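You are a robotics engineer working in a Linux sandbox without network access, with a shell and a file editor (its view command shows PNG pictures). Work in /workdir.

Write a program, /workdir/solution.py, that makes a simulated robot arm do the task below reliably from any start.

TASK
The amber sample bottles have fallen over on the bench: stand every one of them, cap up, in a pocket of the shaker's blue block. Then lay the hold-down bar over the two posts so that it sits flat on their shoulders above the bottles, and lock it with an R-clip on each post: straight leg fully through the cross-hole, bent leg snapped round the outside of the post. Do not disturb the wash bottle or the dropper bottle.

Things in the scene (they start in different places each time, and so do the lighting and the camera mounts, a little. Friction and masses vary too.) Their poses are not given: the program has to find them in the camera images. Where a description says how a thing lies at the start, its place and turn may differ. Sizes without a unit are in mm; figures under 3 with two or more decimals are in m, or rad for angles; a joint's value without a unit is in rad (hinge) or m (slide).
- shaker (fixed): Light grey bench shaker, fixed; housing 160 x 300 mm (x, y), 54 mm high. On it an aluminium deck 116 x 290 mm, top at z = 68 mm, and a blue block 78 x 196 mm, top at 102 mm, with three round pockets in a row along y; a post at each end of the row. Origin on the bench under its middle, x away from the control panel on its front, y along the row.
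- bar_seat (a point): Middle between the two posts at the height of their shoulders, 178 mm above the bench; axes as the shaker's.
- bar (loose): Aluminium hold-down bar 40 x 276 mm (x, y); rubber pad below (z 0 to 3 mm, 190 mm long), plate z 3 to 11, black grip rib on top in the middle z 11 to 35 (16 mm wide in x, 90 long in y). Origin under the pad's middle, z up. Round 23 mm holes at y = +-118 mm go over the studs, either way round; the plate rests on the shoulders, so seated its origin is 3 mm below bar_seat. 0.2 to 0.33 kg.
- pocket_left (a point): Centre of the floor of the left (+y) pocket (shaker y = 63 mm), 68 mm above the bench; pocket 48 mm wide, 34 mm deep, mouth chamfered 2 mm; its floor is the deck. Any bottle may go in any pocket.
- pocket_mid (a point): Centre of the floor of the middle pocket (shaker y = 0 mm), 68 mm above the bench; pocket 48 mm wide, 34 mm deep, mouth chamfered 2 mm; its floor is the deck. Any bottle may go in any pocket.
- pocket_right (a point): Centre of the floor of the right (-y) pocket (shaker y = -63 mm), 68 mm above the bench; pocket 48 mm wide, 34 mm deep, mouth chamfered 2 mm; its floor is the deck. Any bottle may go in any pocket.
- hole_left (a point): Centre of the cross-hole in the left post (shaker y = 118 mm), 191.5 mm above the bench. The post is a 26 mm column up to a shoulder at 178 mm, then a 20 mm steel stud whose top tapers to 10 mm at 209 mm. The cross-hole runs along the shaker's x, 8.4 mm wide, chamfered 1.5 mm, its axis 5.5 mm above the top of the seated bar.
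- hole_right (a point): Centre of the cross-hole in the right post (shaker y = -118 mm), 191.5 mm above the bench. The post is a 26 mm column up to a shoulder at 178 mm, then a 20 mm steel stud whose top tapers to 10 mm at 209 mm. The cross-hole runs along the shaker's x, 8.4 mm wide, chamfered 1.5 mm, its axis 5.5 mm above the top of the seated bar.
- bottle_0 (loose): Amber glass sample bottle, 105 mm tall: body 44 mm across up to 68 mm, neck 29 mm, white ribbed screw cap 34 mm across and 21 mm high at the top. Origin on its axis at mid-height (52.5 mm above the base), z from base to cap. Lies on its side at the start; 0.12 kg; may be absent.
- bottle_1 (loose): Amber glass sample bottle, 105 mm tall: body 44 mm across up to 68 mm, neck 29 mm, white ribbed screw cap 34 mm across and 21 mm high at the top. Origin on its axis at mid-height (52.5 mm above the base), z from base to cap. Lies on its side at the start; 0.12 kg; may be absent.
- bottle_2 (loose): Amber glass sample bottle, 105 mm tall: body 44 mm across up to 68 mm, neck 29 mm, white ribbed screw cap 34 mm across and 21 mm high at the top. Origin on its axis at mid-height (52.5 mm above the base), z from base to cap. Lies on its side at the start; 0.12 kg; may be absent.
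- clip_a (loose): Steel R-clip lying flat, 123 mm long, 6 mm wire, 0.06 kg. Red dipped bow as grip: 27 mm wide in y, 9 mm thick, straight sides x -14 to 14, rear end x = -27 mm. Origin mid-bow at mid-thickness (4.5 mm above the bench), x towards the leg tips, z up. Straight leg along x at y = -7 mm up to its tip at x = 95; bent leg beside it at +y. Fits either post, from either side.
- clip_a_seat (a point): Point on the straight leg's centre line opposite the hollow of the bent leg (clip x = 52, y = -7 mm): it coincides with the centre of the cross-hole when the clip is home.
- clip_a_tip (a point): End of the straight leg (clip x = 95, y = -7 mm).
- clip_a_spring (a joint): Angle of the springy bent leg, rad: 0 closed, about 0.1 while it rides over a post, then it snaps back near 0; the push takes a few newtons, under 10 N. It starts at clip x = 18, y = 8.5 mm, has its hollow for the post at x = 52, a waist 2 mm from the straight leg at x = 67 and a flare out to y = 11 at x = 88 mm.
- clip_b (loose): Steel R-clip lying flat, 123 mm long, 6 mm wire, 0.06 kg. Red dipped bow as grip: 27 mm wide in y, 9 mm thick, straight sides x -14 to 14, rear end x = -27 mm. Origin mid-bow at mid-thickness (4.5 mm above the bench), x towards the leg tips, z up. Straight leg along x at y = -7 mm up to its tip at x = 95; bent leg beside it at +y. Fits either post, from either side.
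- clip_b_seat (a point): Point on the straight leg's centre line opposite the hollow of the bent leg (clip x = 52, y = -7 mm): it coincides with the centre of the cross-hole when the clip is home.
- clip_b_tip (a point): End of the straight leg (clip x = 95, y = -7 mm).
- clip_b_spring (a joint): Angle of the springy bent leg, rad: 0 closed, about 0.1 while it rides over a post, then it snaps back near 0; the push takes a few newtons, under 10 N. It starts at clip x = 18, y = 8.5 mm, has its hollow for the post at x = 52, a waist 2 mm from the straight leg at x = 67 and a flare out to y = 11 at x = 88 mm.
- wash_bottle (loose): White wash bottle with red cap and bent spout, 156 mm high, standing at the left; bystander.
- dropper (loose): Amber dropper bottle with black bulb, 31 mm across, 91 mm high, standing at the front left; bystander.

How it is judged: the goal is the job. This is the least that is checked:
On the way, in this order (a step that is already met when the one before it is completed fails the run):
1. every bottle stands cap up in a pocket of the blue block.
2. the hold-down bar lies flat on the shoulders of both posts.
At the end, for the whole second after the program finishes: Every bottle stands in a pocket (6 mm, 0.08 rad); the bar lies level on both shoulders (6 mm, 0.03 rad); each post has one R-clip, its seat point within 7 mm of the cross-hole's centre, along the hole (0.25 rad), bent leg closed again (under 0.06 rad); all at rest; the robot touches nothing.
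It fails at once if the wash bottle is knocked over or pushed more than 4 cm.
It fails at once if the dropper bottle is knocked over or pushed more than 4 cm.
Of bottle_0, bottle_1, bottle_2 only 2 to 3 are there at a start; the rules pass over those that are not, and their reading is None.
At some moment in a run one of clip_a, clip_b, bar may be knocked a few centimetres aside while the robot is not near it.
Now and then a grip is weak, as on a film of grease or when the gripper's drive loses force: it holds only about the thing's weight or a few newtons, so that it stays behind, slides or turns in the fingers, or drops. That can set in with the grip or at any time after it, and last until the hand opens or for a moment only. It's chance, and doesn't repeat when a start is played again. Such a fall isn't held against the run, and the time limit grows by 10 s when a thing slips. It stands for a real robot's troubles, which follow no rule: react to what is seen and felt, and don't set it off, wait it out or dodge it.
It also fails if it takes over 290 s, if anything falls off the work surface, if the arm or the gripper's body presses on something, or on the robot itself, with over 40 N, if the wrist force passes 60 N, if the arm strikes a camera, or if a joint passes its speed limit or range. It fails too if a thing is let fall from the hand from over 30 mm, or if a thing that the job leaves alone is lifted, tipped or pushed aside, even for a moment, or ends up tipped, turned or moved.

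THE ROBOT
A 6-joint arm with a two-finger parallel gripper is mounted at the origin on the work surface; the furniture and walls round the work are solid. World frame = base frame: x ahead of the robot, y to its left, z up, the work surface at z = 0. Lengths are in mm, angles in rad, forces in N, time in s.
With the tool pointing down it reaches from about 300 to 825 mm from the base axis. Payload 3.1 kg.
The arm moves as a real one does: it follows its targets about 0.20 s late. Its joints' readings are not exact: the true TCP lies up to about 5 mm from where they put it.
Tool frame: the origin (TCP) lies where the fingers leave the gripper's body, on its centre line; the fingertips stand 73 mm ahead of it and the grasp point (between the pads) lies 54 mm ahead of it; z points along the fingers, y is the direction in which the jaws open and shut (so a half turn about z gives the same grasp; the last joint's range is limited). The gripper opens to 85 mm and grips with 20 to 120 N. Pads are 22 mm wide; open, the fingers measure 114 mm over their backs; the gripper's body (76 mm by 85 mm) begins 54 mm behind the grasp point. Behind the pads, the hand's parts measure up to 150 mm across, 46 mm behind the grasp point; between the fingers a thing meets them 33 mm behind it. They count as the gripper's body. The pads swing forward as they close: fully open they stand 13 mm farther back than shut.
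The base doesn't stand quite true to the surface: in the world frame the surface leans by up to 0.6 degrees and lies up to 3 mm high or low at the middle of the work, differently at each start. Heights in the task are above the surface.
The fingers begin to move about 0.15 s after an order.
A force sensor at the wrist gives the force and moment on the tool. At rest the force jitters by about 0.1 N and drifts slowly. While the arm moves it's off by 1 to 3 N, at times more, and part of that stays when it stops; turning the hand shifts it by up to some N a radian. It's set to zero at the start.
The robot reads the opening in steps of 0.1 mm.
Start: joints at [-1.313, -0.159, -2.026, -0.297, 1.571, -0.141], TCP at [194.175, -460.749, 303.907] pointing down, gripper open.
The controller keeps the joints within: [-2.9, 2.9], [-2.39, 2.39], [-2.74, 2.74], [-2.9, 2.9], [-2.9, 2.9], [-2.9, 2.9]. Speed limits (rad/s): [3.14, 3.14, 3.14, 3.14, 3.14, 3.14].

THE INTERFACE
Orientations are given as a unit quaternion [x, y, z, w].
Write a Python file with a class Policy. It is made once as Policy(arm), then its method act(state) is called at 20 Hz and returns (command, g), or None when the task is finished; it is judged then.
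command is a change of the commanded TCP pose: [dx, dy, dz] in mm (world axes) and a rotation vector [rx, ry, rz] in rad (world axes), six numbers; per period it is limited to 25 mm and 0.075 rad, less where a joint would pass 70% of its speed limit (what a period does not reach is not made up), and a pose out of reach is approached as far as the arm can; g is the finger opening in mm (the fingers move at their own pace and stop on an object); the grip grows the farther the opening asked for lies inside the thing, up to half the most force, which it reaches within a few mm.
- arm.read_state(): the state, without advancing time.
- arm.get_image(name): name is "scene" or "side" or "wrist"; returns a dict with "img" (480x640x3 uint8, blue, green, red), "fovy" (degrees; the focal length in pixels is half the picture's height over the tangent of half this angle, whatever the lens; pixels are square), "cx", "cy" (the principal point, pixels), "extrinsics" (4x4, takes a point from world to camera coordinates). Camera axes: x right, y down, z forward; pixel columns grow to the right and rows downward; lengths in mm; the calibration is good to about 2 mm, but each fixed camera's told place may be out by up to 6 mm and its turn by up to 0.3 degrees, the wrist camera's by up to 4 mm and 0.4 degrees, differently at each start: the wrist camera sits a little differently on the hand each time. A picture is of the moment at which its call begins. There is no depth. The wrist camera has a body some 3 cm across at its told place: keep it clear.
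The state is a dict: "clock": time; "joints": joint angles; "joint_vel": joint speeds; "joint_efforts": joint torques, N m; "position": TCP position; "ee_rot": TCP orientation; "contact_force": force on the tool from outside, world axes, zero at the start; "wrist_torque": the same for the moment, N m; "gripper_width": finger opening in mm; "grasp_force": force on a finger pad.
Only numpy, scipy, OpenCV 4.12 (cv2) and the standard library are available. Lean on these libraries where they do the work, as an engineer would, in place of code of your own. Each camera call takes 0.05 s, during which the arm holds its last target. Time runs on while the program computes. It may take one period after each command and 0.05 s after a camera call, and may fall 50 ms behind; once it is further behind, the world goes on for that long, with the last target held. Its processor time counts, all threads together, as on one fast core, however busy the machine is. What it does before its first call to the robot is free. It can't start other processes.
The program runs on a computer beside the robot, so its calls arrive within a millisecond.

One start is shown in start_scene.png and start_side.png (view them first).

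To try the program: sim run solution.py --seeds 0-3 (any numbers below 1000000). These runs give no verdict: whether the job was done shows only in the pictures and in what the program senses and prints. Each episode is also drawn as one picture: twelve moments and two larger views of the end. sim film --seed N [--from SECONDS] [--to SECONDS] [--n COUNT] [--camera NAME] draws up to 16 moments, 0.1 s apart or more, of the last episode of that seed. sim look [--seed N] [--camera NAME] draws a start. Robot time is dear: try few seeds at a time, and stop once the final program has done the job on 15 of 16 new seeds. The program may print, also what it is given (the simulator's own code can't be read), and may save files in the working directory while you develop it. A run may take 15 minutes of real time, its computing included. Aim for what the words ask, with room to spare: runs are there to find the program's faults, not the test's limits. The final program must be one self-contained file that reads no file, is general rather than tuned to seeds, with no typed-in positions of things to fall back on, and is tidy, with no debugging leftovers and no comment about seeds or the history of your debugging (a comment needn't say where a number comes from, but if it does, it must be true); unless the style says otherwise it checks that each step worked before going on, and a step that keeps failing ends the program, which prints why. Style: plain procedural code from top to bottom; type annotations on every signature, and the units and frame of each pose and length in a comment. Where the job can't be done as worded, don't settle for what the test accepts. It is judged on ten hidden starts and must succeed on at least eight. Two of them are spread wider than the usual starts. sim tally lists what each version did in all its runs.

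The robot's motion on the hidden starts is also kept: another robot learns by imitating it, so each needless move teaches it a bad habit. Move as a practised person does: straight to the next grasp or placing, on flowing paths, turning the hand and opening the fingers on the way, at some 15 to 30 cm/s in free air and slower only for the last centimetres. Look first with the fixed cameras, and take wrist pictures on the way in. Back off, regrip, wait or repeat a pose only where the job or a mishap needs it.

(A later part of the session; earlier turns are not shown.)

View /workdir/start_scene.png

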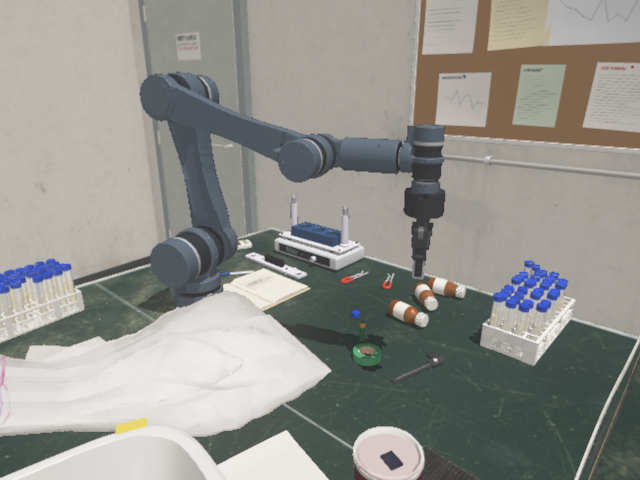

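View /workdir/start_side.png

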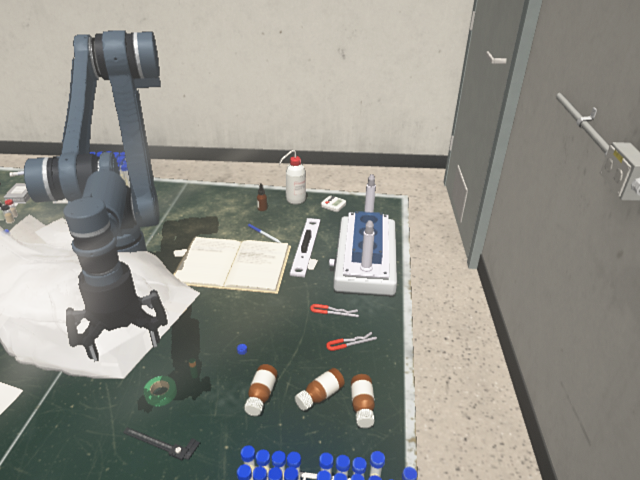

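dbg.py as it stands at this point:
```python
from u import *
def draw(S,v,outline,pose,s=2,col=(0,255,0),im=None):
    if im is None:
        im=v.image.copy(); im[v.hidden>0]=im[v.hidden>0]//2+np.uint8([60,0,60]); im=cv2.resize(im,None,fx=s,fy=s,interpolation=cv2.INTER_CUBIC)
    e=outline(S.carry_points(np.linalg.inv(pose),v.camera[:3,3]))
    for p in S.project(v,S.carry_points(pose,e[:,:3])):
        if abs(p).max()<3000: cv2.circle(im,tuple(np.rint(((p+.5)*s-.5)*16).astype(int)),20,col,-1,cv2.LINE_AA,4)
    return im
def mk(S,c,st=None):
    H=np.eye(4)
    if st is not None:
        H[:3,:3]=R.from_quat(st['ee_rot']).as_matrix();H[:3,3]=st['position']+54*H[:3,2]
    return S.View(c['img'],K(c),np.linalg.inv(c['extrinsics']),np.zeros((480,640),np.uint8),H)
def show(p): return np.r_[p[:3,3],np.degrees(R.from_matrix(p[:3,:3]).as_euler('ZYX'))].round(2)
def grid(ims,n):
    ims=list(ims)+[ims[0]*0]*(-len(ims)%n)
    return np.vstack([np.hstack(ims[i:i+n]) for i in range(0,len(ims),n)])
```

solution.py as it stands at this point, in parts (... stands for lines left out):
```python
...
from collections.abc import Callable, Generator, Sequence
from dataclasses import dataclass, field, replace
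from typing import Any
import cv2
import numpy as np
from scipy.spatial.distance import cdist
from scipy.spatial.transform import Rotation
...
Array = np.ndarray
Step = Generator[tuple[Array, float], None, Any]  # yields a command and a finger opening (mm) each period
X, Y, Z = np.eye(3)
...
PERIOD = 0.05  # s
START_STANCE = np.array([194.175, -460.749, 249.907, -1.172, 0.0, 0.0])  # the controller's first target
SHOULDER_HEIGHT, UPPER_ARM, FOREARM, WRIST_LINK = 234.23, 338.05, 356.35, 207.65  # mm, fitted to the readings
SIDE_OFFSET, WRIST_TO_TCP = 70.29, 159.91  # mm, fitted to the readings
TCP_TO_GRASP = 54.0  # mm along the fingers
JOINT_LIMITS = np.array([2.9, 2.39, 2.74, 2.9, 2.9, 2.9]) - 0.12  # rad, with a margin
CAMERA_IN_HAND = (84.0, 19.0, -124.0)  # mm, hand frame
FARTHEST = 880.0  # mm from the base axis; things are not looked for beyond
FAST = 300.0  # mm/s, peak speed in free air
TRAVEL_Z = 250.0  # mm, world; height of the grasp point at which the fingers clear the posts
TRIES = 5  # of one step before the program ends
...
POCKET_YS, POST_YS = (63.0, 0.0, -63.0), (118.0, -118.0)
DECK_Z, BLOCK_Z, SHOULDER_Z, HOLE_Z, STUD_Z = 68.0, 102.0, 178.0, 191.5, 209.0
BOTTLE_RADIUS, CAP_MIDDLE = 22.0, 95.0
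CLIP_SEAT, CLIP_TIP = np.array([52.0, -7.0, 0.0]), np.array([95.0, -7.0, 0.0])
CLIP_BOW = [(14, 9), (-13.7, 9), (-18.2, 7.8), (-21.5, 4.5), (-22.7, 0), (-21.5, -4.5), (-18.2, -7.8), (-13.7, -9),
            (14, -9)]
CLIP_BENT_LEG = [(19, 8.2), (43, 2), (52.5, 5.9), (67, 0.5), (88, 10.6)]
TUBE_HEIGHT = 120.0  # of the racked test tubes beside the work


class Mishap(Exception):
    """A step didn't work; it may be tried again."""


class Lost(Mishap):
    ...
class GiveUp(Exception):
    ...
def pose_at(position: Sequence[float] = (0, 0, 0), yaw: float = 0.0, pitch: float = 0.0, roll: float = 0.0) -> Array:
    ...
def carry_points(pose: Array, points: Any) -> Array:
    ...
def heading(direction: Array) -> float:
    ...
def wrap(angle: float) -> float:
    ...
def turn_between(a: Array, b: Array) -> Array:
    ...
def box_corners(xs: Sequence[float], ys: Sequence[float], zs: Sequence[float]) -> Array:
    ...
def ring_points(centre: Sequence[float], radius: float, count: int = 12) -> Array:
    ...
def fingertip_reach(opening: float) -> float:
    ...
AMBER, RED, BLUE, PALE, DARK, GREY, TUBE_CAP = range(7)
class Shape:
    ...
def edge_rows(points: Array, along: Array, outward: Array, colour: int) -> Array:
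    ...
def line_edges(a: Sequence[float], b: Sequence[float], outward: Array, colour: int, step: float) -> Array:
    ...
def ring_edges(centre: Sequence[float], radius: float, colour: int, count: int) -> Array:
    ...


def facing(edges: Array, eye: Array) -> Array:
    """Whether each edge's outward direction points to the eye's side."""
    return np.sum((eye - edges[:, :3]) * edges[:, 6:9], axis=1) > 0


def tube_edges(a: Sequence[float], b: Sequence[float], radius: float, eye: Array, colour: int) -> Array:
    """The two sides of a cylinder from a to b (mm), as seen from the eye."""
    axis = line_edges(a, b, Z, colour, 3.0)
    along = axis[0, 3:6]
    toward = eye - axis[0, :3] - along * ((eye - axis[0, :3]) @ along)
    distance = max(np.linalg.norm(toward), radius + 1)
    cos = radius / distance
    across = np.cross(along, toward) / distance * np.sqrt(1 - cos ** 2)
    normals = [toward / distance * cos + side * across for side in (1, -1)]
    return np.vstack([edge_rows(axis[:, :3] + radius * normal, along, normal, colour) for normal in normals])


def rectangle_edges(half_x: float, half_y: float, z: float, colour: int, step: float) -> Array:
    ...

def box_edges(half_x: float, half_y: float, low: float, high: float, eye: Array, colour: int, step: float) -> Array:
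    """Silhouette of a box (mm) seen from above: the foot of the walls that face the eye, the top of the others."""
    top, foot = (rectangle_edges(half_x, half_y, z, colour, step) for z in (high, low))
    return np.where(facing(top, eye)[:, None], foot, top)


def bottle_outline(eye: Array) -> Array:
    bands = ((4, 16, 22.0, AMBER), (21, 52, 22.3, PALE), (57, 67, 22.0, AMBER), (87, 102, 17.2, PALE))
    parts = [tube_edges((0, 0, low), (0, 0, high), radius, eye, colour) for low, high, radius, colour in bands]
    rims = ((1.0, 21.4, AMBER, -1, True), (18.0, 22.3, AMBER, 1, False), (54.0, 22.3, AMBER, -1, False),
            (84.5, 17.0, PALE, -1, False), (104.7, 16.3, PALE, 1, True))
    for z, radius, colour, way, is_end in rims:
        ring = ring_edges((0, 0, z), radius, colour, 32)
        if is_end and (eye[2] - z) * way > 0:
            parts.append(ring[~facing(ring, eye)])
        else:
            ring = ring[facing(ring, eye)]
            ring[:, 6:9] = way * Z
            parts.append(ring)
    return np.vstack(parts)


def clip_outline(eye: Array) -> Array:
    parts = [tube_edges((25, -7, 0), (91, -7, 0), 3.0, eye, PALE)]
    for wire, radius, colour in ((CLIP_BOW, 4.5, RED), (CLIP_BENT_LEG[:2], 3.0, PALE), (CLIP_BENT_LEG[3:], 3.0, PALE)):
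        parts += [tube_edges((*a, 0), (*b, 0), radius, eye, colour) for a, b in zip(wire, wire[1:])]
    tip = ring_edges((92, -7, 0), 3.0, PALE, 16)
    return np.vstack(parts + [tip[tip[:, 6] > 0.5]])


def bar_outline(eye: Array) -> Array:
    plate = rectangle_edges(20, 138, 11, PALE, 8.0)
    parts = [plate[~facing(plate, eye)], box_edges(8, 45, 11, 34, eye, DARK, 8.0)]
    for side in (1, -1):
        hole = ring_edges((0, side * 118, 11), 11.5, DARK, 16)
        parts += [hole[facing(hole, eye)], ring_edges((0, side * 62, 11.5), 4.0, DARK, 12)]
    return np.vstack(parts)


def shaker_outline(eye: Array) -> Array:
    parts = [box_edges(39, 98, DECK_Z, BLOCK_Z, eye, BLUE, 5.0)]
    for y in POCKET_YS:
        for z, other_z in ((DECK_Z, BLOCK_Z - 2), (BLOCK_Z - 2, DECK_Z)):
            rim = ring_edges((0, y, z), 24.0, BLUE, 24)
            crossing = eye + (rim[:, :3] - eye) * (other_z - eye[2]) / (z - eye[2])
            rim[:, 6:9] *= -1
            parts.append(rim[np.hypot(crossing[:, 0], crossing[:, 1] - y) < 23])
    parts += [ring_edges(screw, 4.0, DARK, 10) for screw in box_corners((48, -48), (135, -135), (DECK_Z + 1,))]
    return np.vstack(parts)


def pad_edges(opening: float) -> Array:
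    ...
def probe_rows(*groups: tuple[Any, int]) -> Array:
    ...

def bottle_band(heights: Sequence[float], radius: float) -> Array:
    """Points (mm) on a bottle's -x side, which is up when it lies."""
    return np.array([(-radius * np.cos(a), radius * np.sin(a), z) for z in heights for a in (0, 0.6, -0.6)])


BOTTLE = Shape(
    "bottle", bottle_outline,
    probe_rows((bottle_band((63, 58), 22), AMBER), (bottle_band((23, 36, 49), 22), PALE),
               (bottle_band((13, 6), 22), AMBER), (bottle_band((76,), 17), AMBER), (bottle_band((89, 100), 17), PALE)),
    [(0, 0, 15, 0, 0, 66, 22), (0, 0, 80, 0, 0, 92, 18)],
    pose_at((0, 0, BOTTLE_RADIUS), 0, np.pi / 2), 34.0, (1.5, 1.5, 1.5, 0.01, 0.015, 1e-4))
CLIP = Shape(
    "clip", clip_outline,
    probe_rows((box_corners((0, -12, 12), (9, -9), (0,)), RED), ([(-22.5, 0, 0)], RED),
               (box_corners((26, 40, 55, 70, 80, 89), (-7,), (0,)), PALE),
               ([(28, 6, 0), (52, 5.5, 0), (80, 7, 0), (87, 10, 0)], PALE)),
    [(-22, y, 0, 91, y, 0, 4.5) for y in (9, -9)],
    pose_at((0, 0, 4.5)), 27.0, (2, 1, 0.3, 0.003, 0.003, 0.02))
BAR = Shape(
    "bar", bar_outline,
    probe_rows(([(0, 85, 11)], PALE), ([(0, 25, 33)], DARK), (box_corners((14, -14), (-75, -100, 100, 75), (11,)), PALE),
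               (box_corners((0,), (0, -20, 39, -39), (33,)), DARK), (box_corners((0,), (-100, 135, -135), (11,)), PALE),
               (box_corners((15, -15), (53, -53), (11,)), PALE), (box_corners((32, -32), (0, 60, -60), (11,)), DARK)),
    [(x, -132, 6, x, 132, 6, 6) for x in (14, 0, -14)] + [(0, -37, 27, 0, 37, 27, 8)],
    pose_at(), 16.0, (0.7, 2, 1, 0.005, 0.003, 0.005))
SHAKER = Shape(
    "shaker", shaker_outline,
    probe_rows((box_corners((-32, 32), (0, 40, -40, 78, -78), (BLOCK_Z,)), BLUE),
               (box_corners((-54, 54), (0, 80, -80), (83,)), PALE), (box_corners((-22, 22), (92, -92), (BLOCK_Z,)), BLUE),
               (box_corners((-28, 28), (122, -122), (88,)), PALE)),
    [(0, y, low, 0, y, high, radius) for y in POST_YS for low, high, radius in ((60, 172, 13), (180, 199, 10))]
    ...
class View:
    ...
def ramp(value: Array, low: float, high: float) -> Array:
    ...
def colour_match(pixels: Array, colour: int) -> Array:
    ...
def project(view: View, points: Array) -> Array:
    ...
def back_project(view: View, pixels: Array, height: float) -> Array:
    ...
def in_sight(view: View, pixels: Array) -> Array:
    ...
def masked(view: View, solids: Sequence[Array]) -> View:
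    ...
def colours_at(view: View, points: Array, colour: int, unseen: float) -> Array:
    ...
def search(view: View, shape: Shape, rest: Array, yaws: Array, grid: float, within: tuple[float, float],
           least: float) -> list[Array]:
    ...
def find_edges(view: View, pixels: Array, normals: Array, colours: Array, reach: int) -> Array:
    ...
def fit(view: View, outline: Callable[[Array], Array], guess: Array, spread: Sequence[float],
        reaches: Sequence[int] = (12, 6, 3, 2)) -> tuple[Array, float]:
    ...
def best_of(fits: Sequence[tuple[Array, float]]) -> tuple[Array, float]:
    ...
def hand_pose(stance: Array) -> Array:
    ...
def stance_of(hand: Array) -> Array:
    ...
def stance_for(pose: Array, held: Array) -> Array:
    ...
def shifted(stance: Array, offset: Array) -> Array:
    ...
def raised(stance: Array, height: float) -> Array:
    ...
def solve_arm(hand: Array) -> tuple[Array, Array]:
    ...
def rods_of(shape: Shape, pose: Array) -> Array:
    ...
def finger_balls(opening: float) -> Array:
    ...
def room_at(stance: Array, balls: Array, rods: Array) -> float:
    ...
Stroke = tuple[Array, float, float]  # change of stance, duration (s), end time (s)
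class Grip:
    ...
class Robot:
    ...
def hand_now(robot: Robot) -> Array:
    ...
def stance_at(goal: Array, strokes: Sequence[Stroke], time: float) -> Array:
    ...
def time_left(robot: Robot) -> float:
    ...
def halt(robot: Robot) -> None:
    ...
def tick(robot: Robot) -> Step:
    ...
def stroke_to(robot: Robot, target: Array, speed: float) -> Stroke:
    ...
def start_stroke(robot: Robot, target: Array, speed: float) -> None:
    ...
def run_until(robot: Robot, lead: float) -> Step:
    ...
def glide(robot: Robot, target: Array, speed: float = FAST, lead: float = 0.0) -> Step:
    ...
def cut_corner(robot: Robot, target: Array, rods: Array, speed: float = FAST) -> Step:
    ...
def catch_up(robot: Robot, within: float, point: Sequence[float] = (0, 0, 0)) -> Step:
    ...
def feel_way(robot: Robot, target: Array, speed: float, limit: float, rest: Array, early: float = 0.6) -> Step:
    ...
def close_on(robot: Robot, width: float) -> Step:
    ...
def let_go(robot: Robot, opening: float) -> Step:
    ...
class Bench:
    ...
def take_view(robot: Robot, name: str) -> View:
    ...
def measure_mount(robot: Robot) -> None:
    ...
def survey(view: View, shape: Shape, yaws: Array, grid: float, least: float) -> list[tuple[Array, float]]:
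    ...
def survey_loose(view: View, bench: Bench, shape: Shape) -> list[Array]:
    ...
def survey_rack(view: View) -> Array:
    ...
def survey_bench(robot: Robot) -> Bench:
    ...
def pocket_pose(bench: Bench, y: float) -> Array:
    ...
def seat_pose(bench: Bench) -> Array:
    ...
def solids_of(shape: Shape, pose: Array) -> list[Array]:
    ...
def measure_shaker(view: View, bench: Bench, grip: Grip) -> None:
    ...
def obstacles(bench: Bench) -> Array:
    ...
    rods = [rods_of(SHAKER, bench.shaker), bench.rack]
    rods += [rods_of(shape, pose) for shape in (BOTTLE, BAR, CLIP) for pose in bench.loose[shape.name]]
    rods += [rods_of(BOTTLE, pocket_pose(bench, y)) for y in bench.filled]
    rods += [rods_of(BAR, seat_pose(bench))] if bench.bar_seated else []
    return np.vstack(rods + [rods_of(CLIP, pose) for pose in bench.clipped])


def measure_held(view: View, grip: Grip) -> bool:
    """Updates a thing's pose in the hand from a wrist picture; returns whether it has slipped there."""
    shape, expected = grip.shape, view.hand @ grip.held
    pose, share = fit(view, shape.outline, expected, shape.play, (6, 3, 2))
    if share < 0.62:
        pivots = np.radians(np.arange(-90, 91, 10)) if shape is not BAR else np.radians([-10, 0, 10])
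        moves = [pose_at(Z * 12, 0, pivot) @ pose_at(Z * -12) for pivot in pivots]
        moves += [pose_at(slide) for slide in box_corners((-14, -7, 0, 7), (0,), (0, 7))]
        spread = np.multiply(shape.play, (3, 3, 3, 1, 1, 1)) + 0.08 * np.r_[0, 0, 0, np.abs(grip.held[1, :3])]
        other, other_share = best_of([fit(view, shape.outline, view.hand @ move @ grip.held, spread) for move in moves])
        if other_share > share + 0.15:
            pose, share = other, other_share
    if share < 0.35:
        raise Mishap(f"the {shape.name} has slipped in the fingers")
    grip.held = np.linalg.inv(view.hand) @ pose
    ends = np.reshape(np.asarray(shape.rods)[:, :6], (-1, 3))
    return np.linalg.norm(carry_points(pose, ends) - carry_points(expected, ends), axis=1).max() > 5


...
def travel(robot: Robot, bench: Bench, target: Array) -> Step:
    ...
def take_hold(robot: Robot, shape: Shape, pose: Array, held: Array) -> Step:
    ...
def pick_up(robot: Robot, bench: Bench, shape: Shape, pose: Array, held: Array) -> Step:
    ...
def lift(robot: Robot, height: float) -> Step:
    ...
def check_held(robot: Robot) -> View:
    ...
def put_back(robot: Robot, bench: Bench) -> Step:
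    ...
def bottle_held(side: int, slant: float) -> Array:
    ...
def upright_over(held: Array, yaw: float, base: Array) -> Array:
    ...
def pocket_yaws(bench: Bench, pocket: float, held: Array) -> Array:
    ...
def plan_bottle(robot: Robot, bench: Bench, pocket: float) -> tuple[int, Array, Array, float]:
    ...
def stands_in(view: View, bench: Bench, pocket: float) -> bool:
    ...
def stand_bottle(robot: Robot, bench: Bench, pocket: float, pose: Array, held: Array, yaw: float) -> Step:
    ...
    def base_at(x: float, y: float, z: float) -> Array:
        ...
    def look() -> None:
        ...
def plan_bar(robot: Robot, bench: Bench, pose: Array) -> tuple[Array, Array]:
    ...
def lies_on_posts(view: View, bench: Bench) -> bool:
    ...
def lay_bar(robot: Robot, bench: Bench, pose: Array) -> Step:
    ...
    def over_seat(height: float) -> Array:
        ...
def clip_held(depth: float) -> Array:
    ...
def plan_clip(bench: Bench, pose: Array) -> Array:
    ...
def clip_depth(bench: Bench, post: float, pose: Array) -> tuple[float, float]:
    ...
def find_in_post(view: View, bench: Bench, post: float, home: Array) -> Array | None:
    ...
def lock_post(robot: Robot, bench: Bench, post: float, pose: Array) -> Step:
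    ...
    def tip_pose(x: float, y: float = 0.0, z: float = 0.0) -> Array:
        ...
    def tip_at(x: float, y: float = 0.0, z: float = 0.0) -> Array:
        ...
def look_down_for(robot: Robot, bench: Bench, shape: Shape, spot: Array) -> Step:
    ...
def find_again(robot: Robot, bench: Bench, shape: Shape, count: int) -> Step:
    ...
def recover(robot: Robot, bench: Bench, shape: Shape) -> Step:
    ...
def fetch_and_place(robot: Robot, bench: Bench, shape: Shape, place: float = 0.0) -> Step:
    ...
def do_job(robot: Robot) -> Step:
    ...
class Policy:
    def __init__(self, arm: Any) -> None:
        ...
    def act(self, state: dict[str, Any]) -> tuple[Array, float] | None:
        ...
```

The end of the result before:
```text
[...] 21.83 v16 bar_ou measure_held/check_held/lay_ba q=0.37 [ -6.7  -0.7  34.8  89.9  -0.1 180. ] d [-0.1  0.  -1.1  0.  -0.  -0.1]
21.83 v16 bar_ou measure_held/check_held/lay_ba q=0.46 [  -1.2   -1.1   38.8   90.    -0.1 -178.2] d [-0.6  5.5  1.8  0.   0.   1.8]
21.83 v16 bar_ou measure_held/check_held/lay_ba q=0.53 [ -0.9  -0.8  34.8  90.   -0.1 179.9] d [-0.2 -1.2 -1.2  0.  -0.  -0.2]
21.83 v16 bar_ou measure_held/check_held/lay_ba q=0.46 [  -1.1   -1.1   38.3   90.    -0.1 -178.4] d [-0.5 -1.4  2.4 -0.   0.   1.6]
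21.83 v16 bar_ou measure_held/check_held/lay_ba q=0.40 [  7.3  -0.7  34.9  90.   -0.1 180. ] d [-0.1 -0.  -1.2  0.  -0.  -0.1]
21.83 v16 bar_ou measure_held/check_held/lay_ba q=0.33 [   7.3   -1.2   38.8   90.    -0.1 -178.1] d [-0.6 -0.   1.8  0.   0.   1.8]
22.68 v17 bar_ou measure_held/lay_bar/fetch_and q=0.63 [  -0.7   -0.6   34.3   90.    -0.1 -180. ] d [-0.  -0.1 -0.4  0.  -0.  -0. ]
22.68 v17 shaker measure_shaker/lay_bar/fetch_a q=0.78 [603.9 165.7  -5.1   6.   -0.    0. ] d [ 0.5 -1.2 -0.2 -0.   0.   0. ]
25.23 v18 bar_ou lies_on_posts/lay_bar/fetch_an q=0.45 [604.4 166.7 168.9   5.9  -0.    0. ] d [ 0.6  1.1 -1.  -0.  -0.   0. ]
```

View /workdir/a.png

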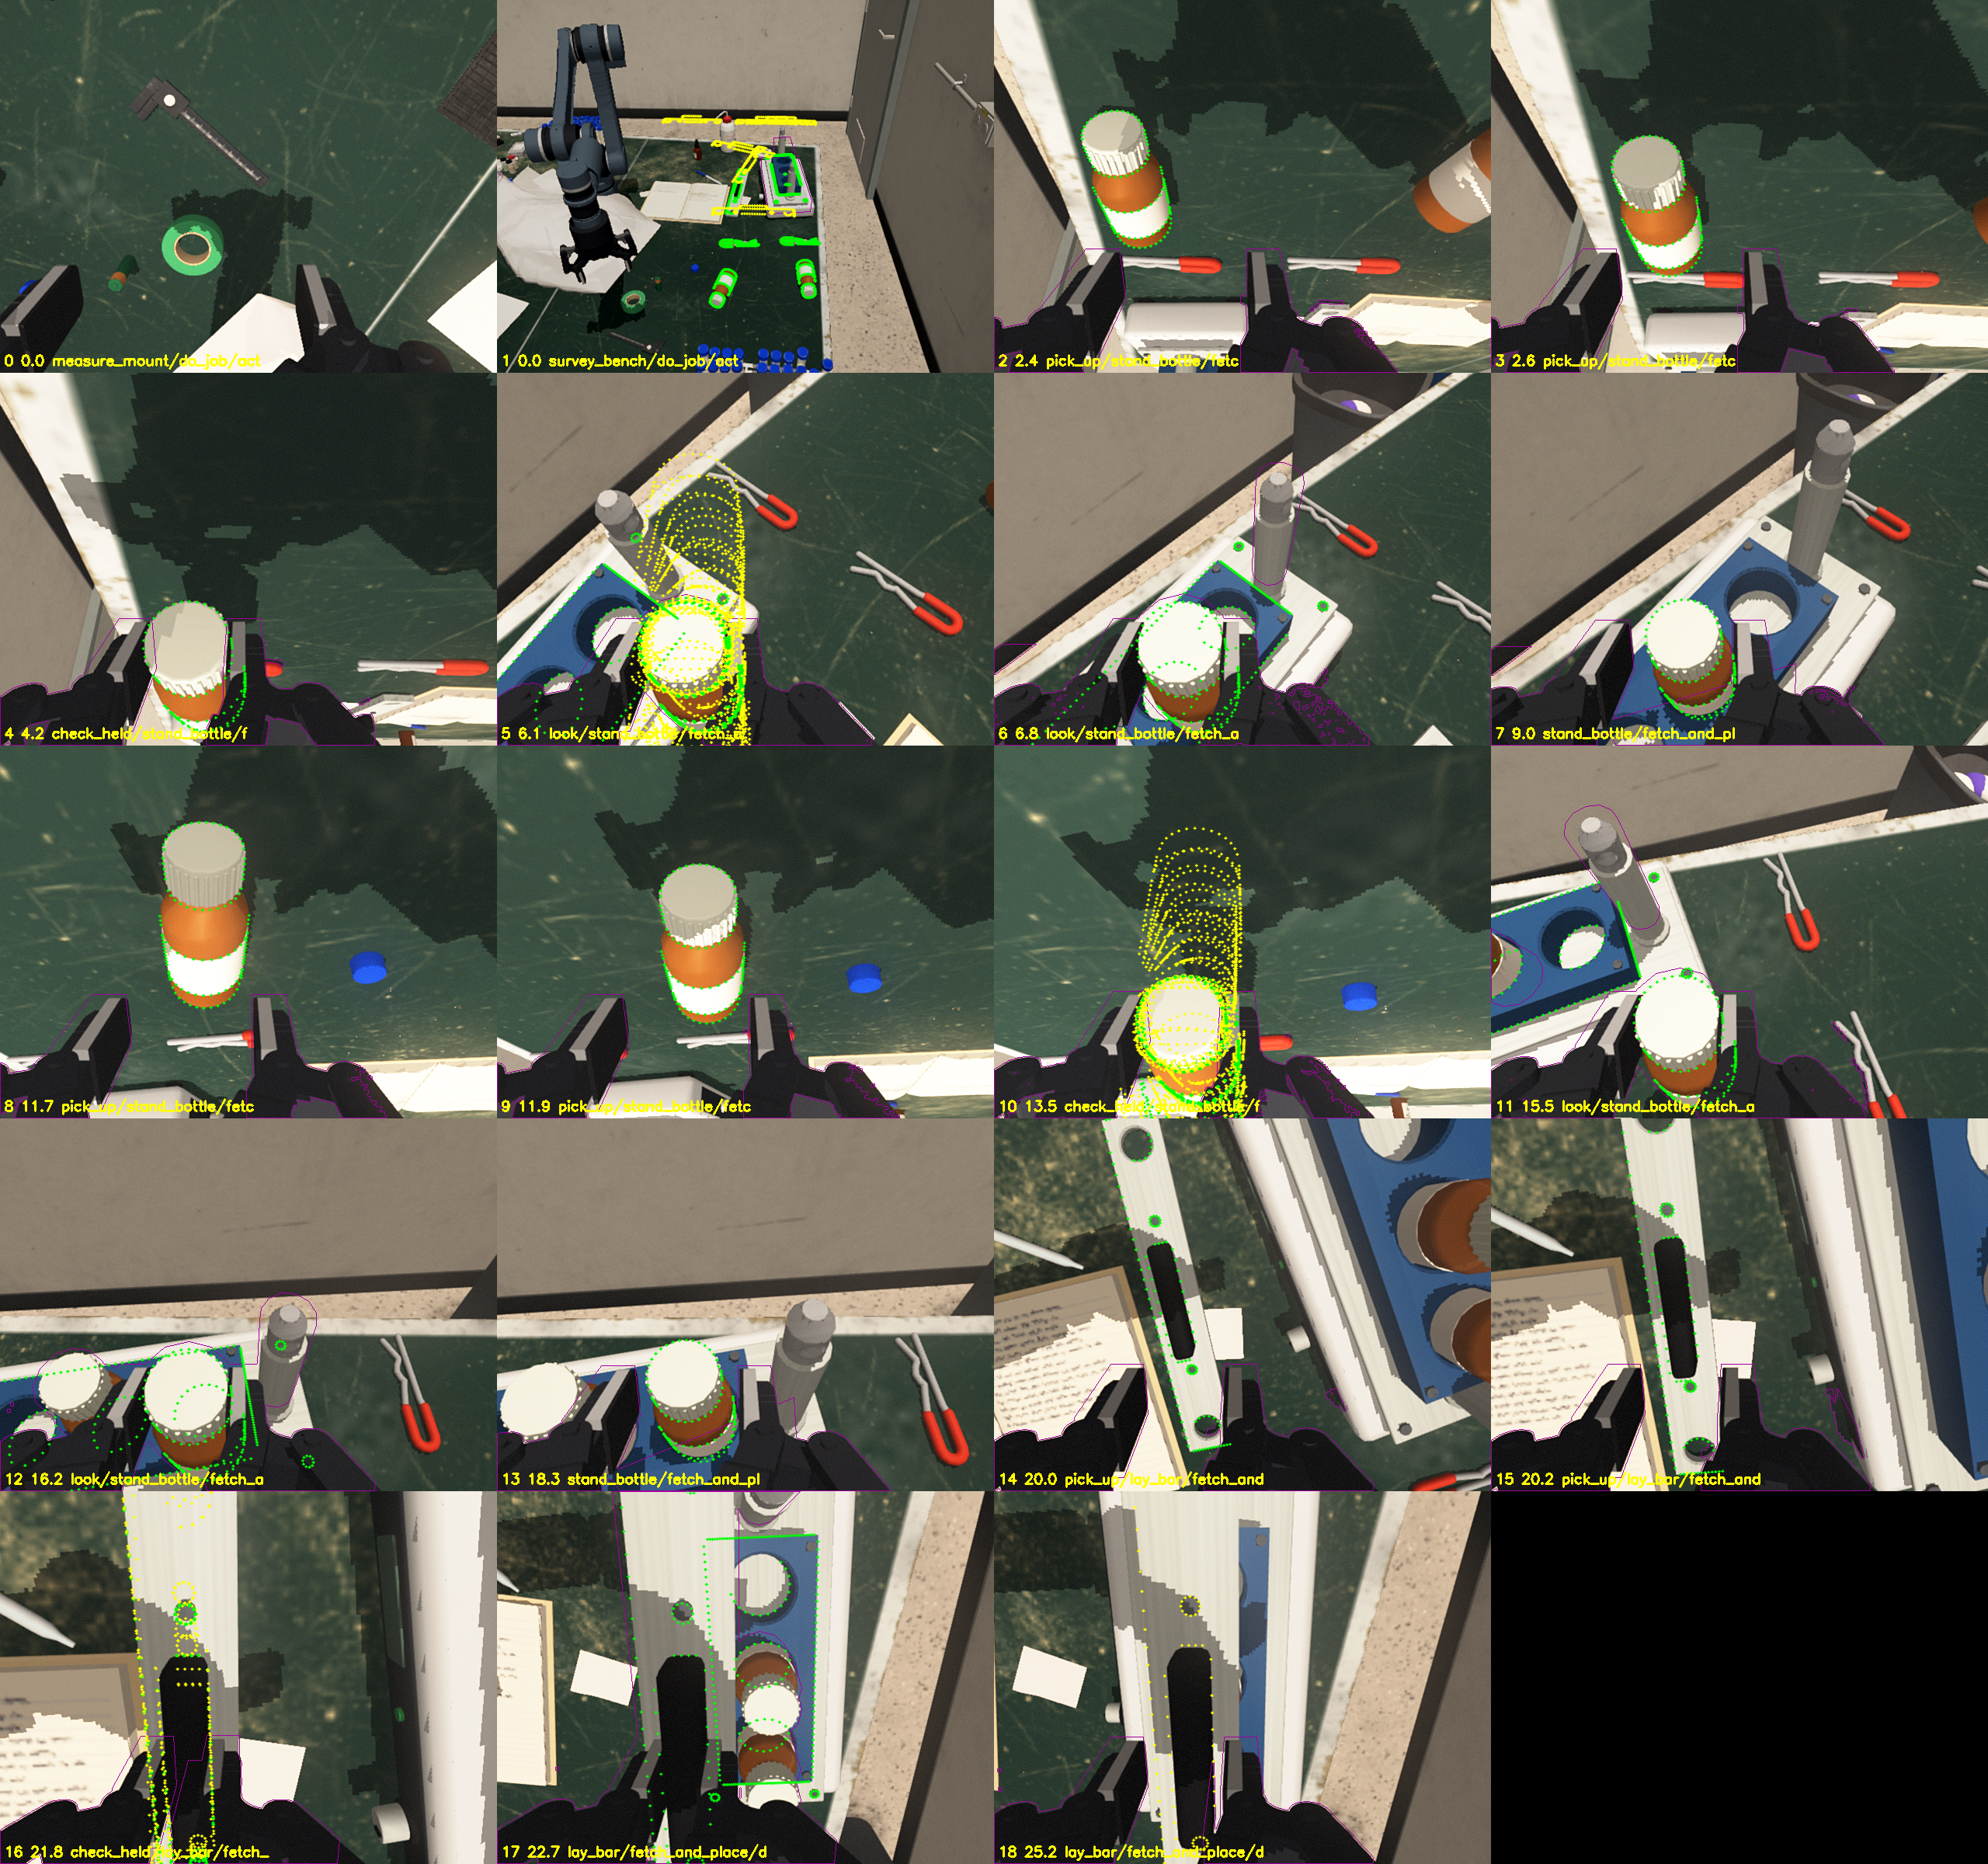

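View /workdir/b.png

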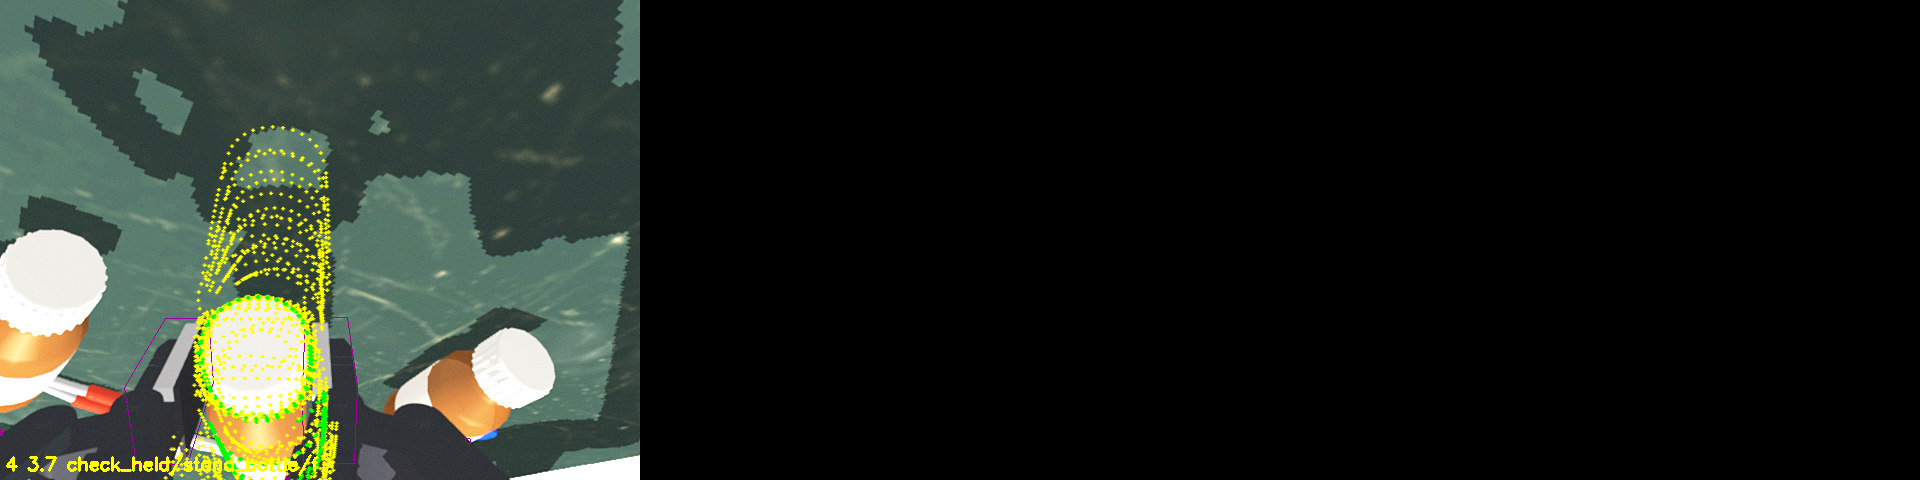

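```bash
cd /workdir; python3 - <<'E'
s=open('solution.py').read()
s=s.replace('''            ring[:, 6:9] = way * Z
            parts.append(ring)
    return np.vstack(parts)
''','''            ring[:, 6:9] = way * Z
            parts.append(ring)
    if eye[2] < 105:
        return np.vstack(parts)
    if np.hypot(eye[0], eye[1]) < 0.45 * (eye[2] - 68):
        shoulder = ring_edges((0, 0, 67.5), 22.0, AMBER, 32)
        parts.append(shoulder[~facing(shoulder, eye)])
    edges = np.vstack(parts)
    behind_cap = np.any([np.linalg.norm(sight_crossings(edges, eye, z), axis=1) < 17.5 for z in (85, 95, 105)], axis=0)
    return edges[(edges[:, 2] > 80) | ~behind_cap]
''')
s=s.replace('''def tube_edges(''','''def sight_crossings(edges: Array, eye: Array, z: float) -> Array:
    """Where (mm, x and y) the lines of sight from the eye to the edges cross the level z (mm)."""
    return eye[:2] + (edges[:, :2] - eye[:2]) * (z - eye[2]) / (edges[:, 2:3] - eye[2])


def tube_edges(''')
s=s.replace('''            crossing = eye + (rim[:, :3] - eye) * (other_z - eye[2]) / (z - eye[2])
            rim[:, 6:9] *= -1
            parts.append(rim[np.hypot(crossing[:, 0], crossing[:, 1] - y) < 23])''','''            rim[:, 6:9] *= -1
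            parts.append(rim[np.linalg.norm(sight_crossings(rim, eye, other_z) - (0, y), axis=1) < 23])''')
s=s.replace('''    plate = rectangle_edges(20, 138, 11, PALE, 8.0)
    parts = [plate[~facing(plate, eye)], box_edges(8, 45, 11, 34, eye, DARK, 8.0)]
''','''    plate = box_edges(20, 138, BP[0], 11, eye, PALE, 8.0)
    parts = [plate[~facing(plate, eye * (BP[4], BP[4], 1))], box_edges(8, 45, 11, BP[1], eye, DARK, 8.0)]
''').replace("ring_edges((0, side * 62, 11.5), 4.0, DARK, 12)","ring_edges((0, side * BP[2], 11.5), BP[3], DARK, 12)").replace("TUBE_HEIGHT = 120.0","BP=[3,31,62,4,0.5]\nTUBE_HEIGHT = 120.0")
s=s.replace('''def measure_held(''','''def amber_overlap(view: View, pose: Array, amber: Array) -> float:
    """How well (0..1) the picture's amber pixels, given at half size, agree with a bottle at a pose."""
    bands = [(0, 22, 18, 22, 1), (18, 22, 54, 22, 0), (54, 22, 68, 22, 1), (68, 22, 84, 13.5, 1), (84, 17, 105, 17, 0)]
    eye_z = carry_points(np.linalg.inv(pose), view.camera[:3, 3])[2]
    drawn = np.zeros_like(amber)
    for low, low_radius, high, high_radius, is_amber in sorted(bands, key=lambda band: -abs(band[0] + 9 - eye_z)):
        rims = np.vstack([ring_points(Z * low, low_radius, 24), ring_points(Z * high, high_radius, 24)])
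        pixels = np.rint(project(view, carry_points(pose, rims)) / 2).astype(np.int32)
        cv2.fillConvexPoly(drawn, cv2.convexHull(pixels), is_amber)
    drawn &= 1 - view.hidden[::2, ::2]
    return np.count_nonzero(drawn & amber) / max(np.count_nonzero(drawn | amber), 1)


def measure_held(''')
open('solution.py','w').write(s)
E
cat > t6.py <<'E'
from dbg import *
import solution as S, itertools
Ls=[pickle.load(open(f'd/r{k}.pkl','rb')) for k in ('09742','1c637')]
def V(L,f):
    t,n,w,img,lens,cam,hand,wd=L['views'][f[0]]; return S.View(img,lens,cam,np.unpackbits(f[6]).reshape(480,640),hand)
L=Ls[1];fs={}
for f in L['fits']:
    if f[1]=='bar_outline' and 14<=f[0]<=18: fs.setdefault(f[0],f)
for bp in [(3,34,62,4,1),(3,31,62,4,1),(3,31,62,4,.5),(3,29,62,4,.5),(3,32.5,62,4,.5),(3,31,62,3.6,.5),(3,31,62.5,4,.5),(10.9,31,62,4,.01),(3,31,62,4,.01)]:
    S.BP[:]=bp; print(bp,[round(S.fit(V(L,f),S.bar_outline,f[4],(3,3,3,.01,.01,.01),(6,3,2))[1],2) for f in fs.values()])
S.BP[:]=(3,31,62,4,.5)
ims=[draw(S,V(L,f),S.bar_outline,S.fit(V(L,f),S.bar_outline,f[4],(3,3,3,.01,.01,.01),(6,3,2))[0],3)[:,350:1150] for f in list(fs.values())[1::3]]
cv2.imwrite('a.png',np.hstack(ims))
for L in Ls:
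  done=set()
  for f in L['fits']:
    if f[1]=='bottle_outline' and 'held' in f[2] and f[0] not in done:
        done.add(f[0]);v=V(L,f)
        p,q=S.fit(v,S.bottle_outline,f[3],S.BOTTLE.play,(6,3,2))
        a=(S.colour_match(v.image[::2,::2],S.AMBER)>.5).astype('uint8')&(1-v.hidden[::2,::2]); a[:,:85]=0;a[:,175:]=0
        print(f[0],round(q,2),[round(S.amber_overlap(v,p@S.pose_at(S.Z*95,0,np.radians(d))@S.pose_at(S.Z*-95),a),2) for d in (10,5,2,0,-2,-5,-10,-15,-20,-30,-50)])
E
python3 t6.py
```

View /workdir/a.png

```text
(3, 34, 62, 4, 1) [0.61, 0.57, 0.53, 0.54, 0.45]
(3, 31, 62, 4, 1) [0.74, 0.72, 0.65, 0.7, 0.5]
(3, 31, 62, 4, 0.5) [0.74, 0.72, 0.63, 0.69, 0.58]
(3, 29, 62, 4, 0.5) [0.72, 0.71, 0.73, 0.78, 0.6]
(3, 32.5, 62, 4, 0.5) [0.61, 0.63, 0.58, 0.61, 0.49]
(3, 31, 62, 3.6, 0.5) [0.74, 0.71, 0.63, 0.69, 0.57]
(3, 31, 62.5, 4, 0.5) [0.74, 0.7, 0.63, 0.76, 0.59]
(10.9, 31, 62, 4, 0.01) [0.72, 0.73, 0.63, 0.63, 0.59]
(3, 31, 62, 4, 0.01) [0.72, 0.74, 0.63, 0.69, 0.58]
4 0.56 [np.float64(0.47), np.float64(0.55), np.float64(0.64), np.float64(0.68), np.float64(0.64), np.float64(0.52), np.float64(0.43), np.float64(0.27), np.float64(0.12), np.float64(0.0), np.float64(0.0)]
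7 0.55 [np.float64(0.46), np.float64(0.56), np.float64(0.63), np.float64(0.68), np.float64(0.64), np.float64(0.51), np.float64(0.41), np.float64(0.26), np.float64(0.11), np.float64(0.0), np.float64(0.0)]
10 0.56 [np.float64(0.46), np.float64(0.56), np.float64(0.63), np.float64(0.68), np.float64(0.65), np.float64(0.51), np.float64(0.41), np.float64(0.26), np.float64(0.11), np.float64(0.0), np.float64(0.0)]
13 0.56 [np.float64(0.46), np.float64(0.56), np.float64(0.62), np.float64(0.68), np.float64(0.64), np.float64(0.52), np.float64(0.4), np.float64(0.26), np.float64(0.11), np.float64(0.0), np.float64(0.0)]
16 0.55 [np.float64(0.46), np.float64(0.57), np.float64(0.63), np.float64(0.69), np.float64(0.66), np.float64(0.53), np.float64(0.42), np.float64(0.27), np.float64(0.12), np.float64(0.0), np.float64(0.0)]
4 0.62 [np.float64(0.5), np.float64(0.61), np.float64(0.73), np.float64(0.85), np.float64(0.83), np.float64(0.7), np.float64(0.42), np.float64(0.16), np.float64(0.04), np.float64(0.0), np.float64(0.0)]
5 0.59 [np.float64(0.5), np.float64(0.62), np.float64(0.73), np.float64(0.84), np.float64(0.78), np.float64(0.67), np.float64(0.4), np.float64(0.16), np.float64(0.04), np.float64(0.0), np.float64(0.0)]
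6 0.59 [np.float64(0.5), np.float64(0.64), np.float64(0.76), np.float64(0.86), np.float64(0.79), np.float64(0.68), np.float64(0.4), np.float64(0.17), np.float64(0.05), np.float64(0.0), np.float64(0.0)]
10 0.53 [np.float64(0.48), np.float64(0.62), np.float64(0.74), np.float64(0.86), np.float64(0.85), np.float64(0.71), np.float64(0.38), np.float64(0.14), np.float64(0.04), np.float64(0.0), np.float64(0.0)]
11 0.66 [np.float64(0.49), np.float64(0.62), np.float64(0.76), np.float64(0.87), np.float64(0.82), np.float64(0.7), np.float64(0.39), np.float64(0.16), np.float64(0.04), np.float64(0.0), np.float64(0.0)]
12 0.61 [np.float64(0.49), np.float64(0.63), np.float64(0.71), np.float64(0.87), np.float64(0.79), np.float64(0.7), np.float64(0.41), np.float64(0.19), np.float64(0.04), np.float64(0.0), np.float64(0.0)]
```

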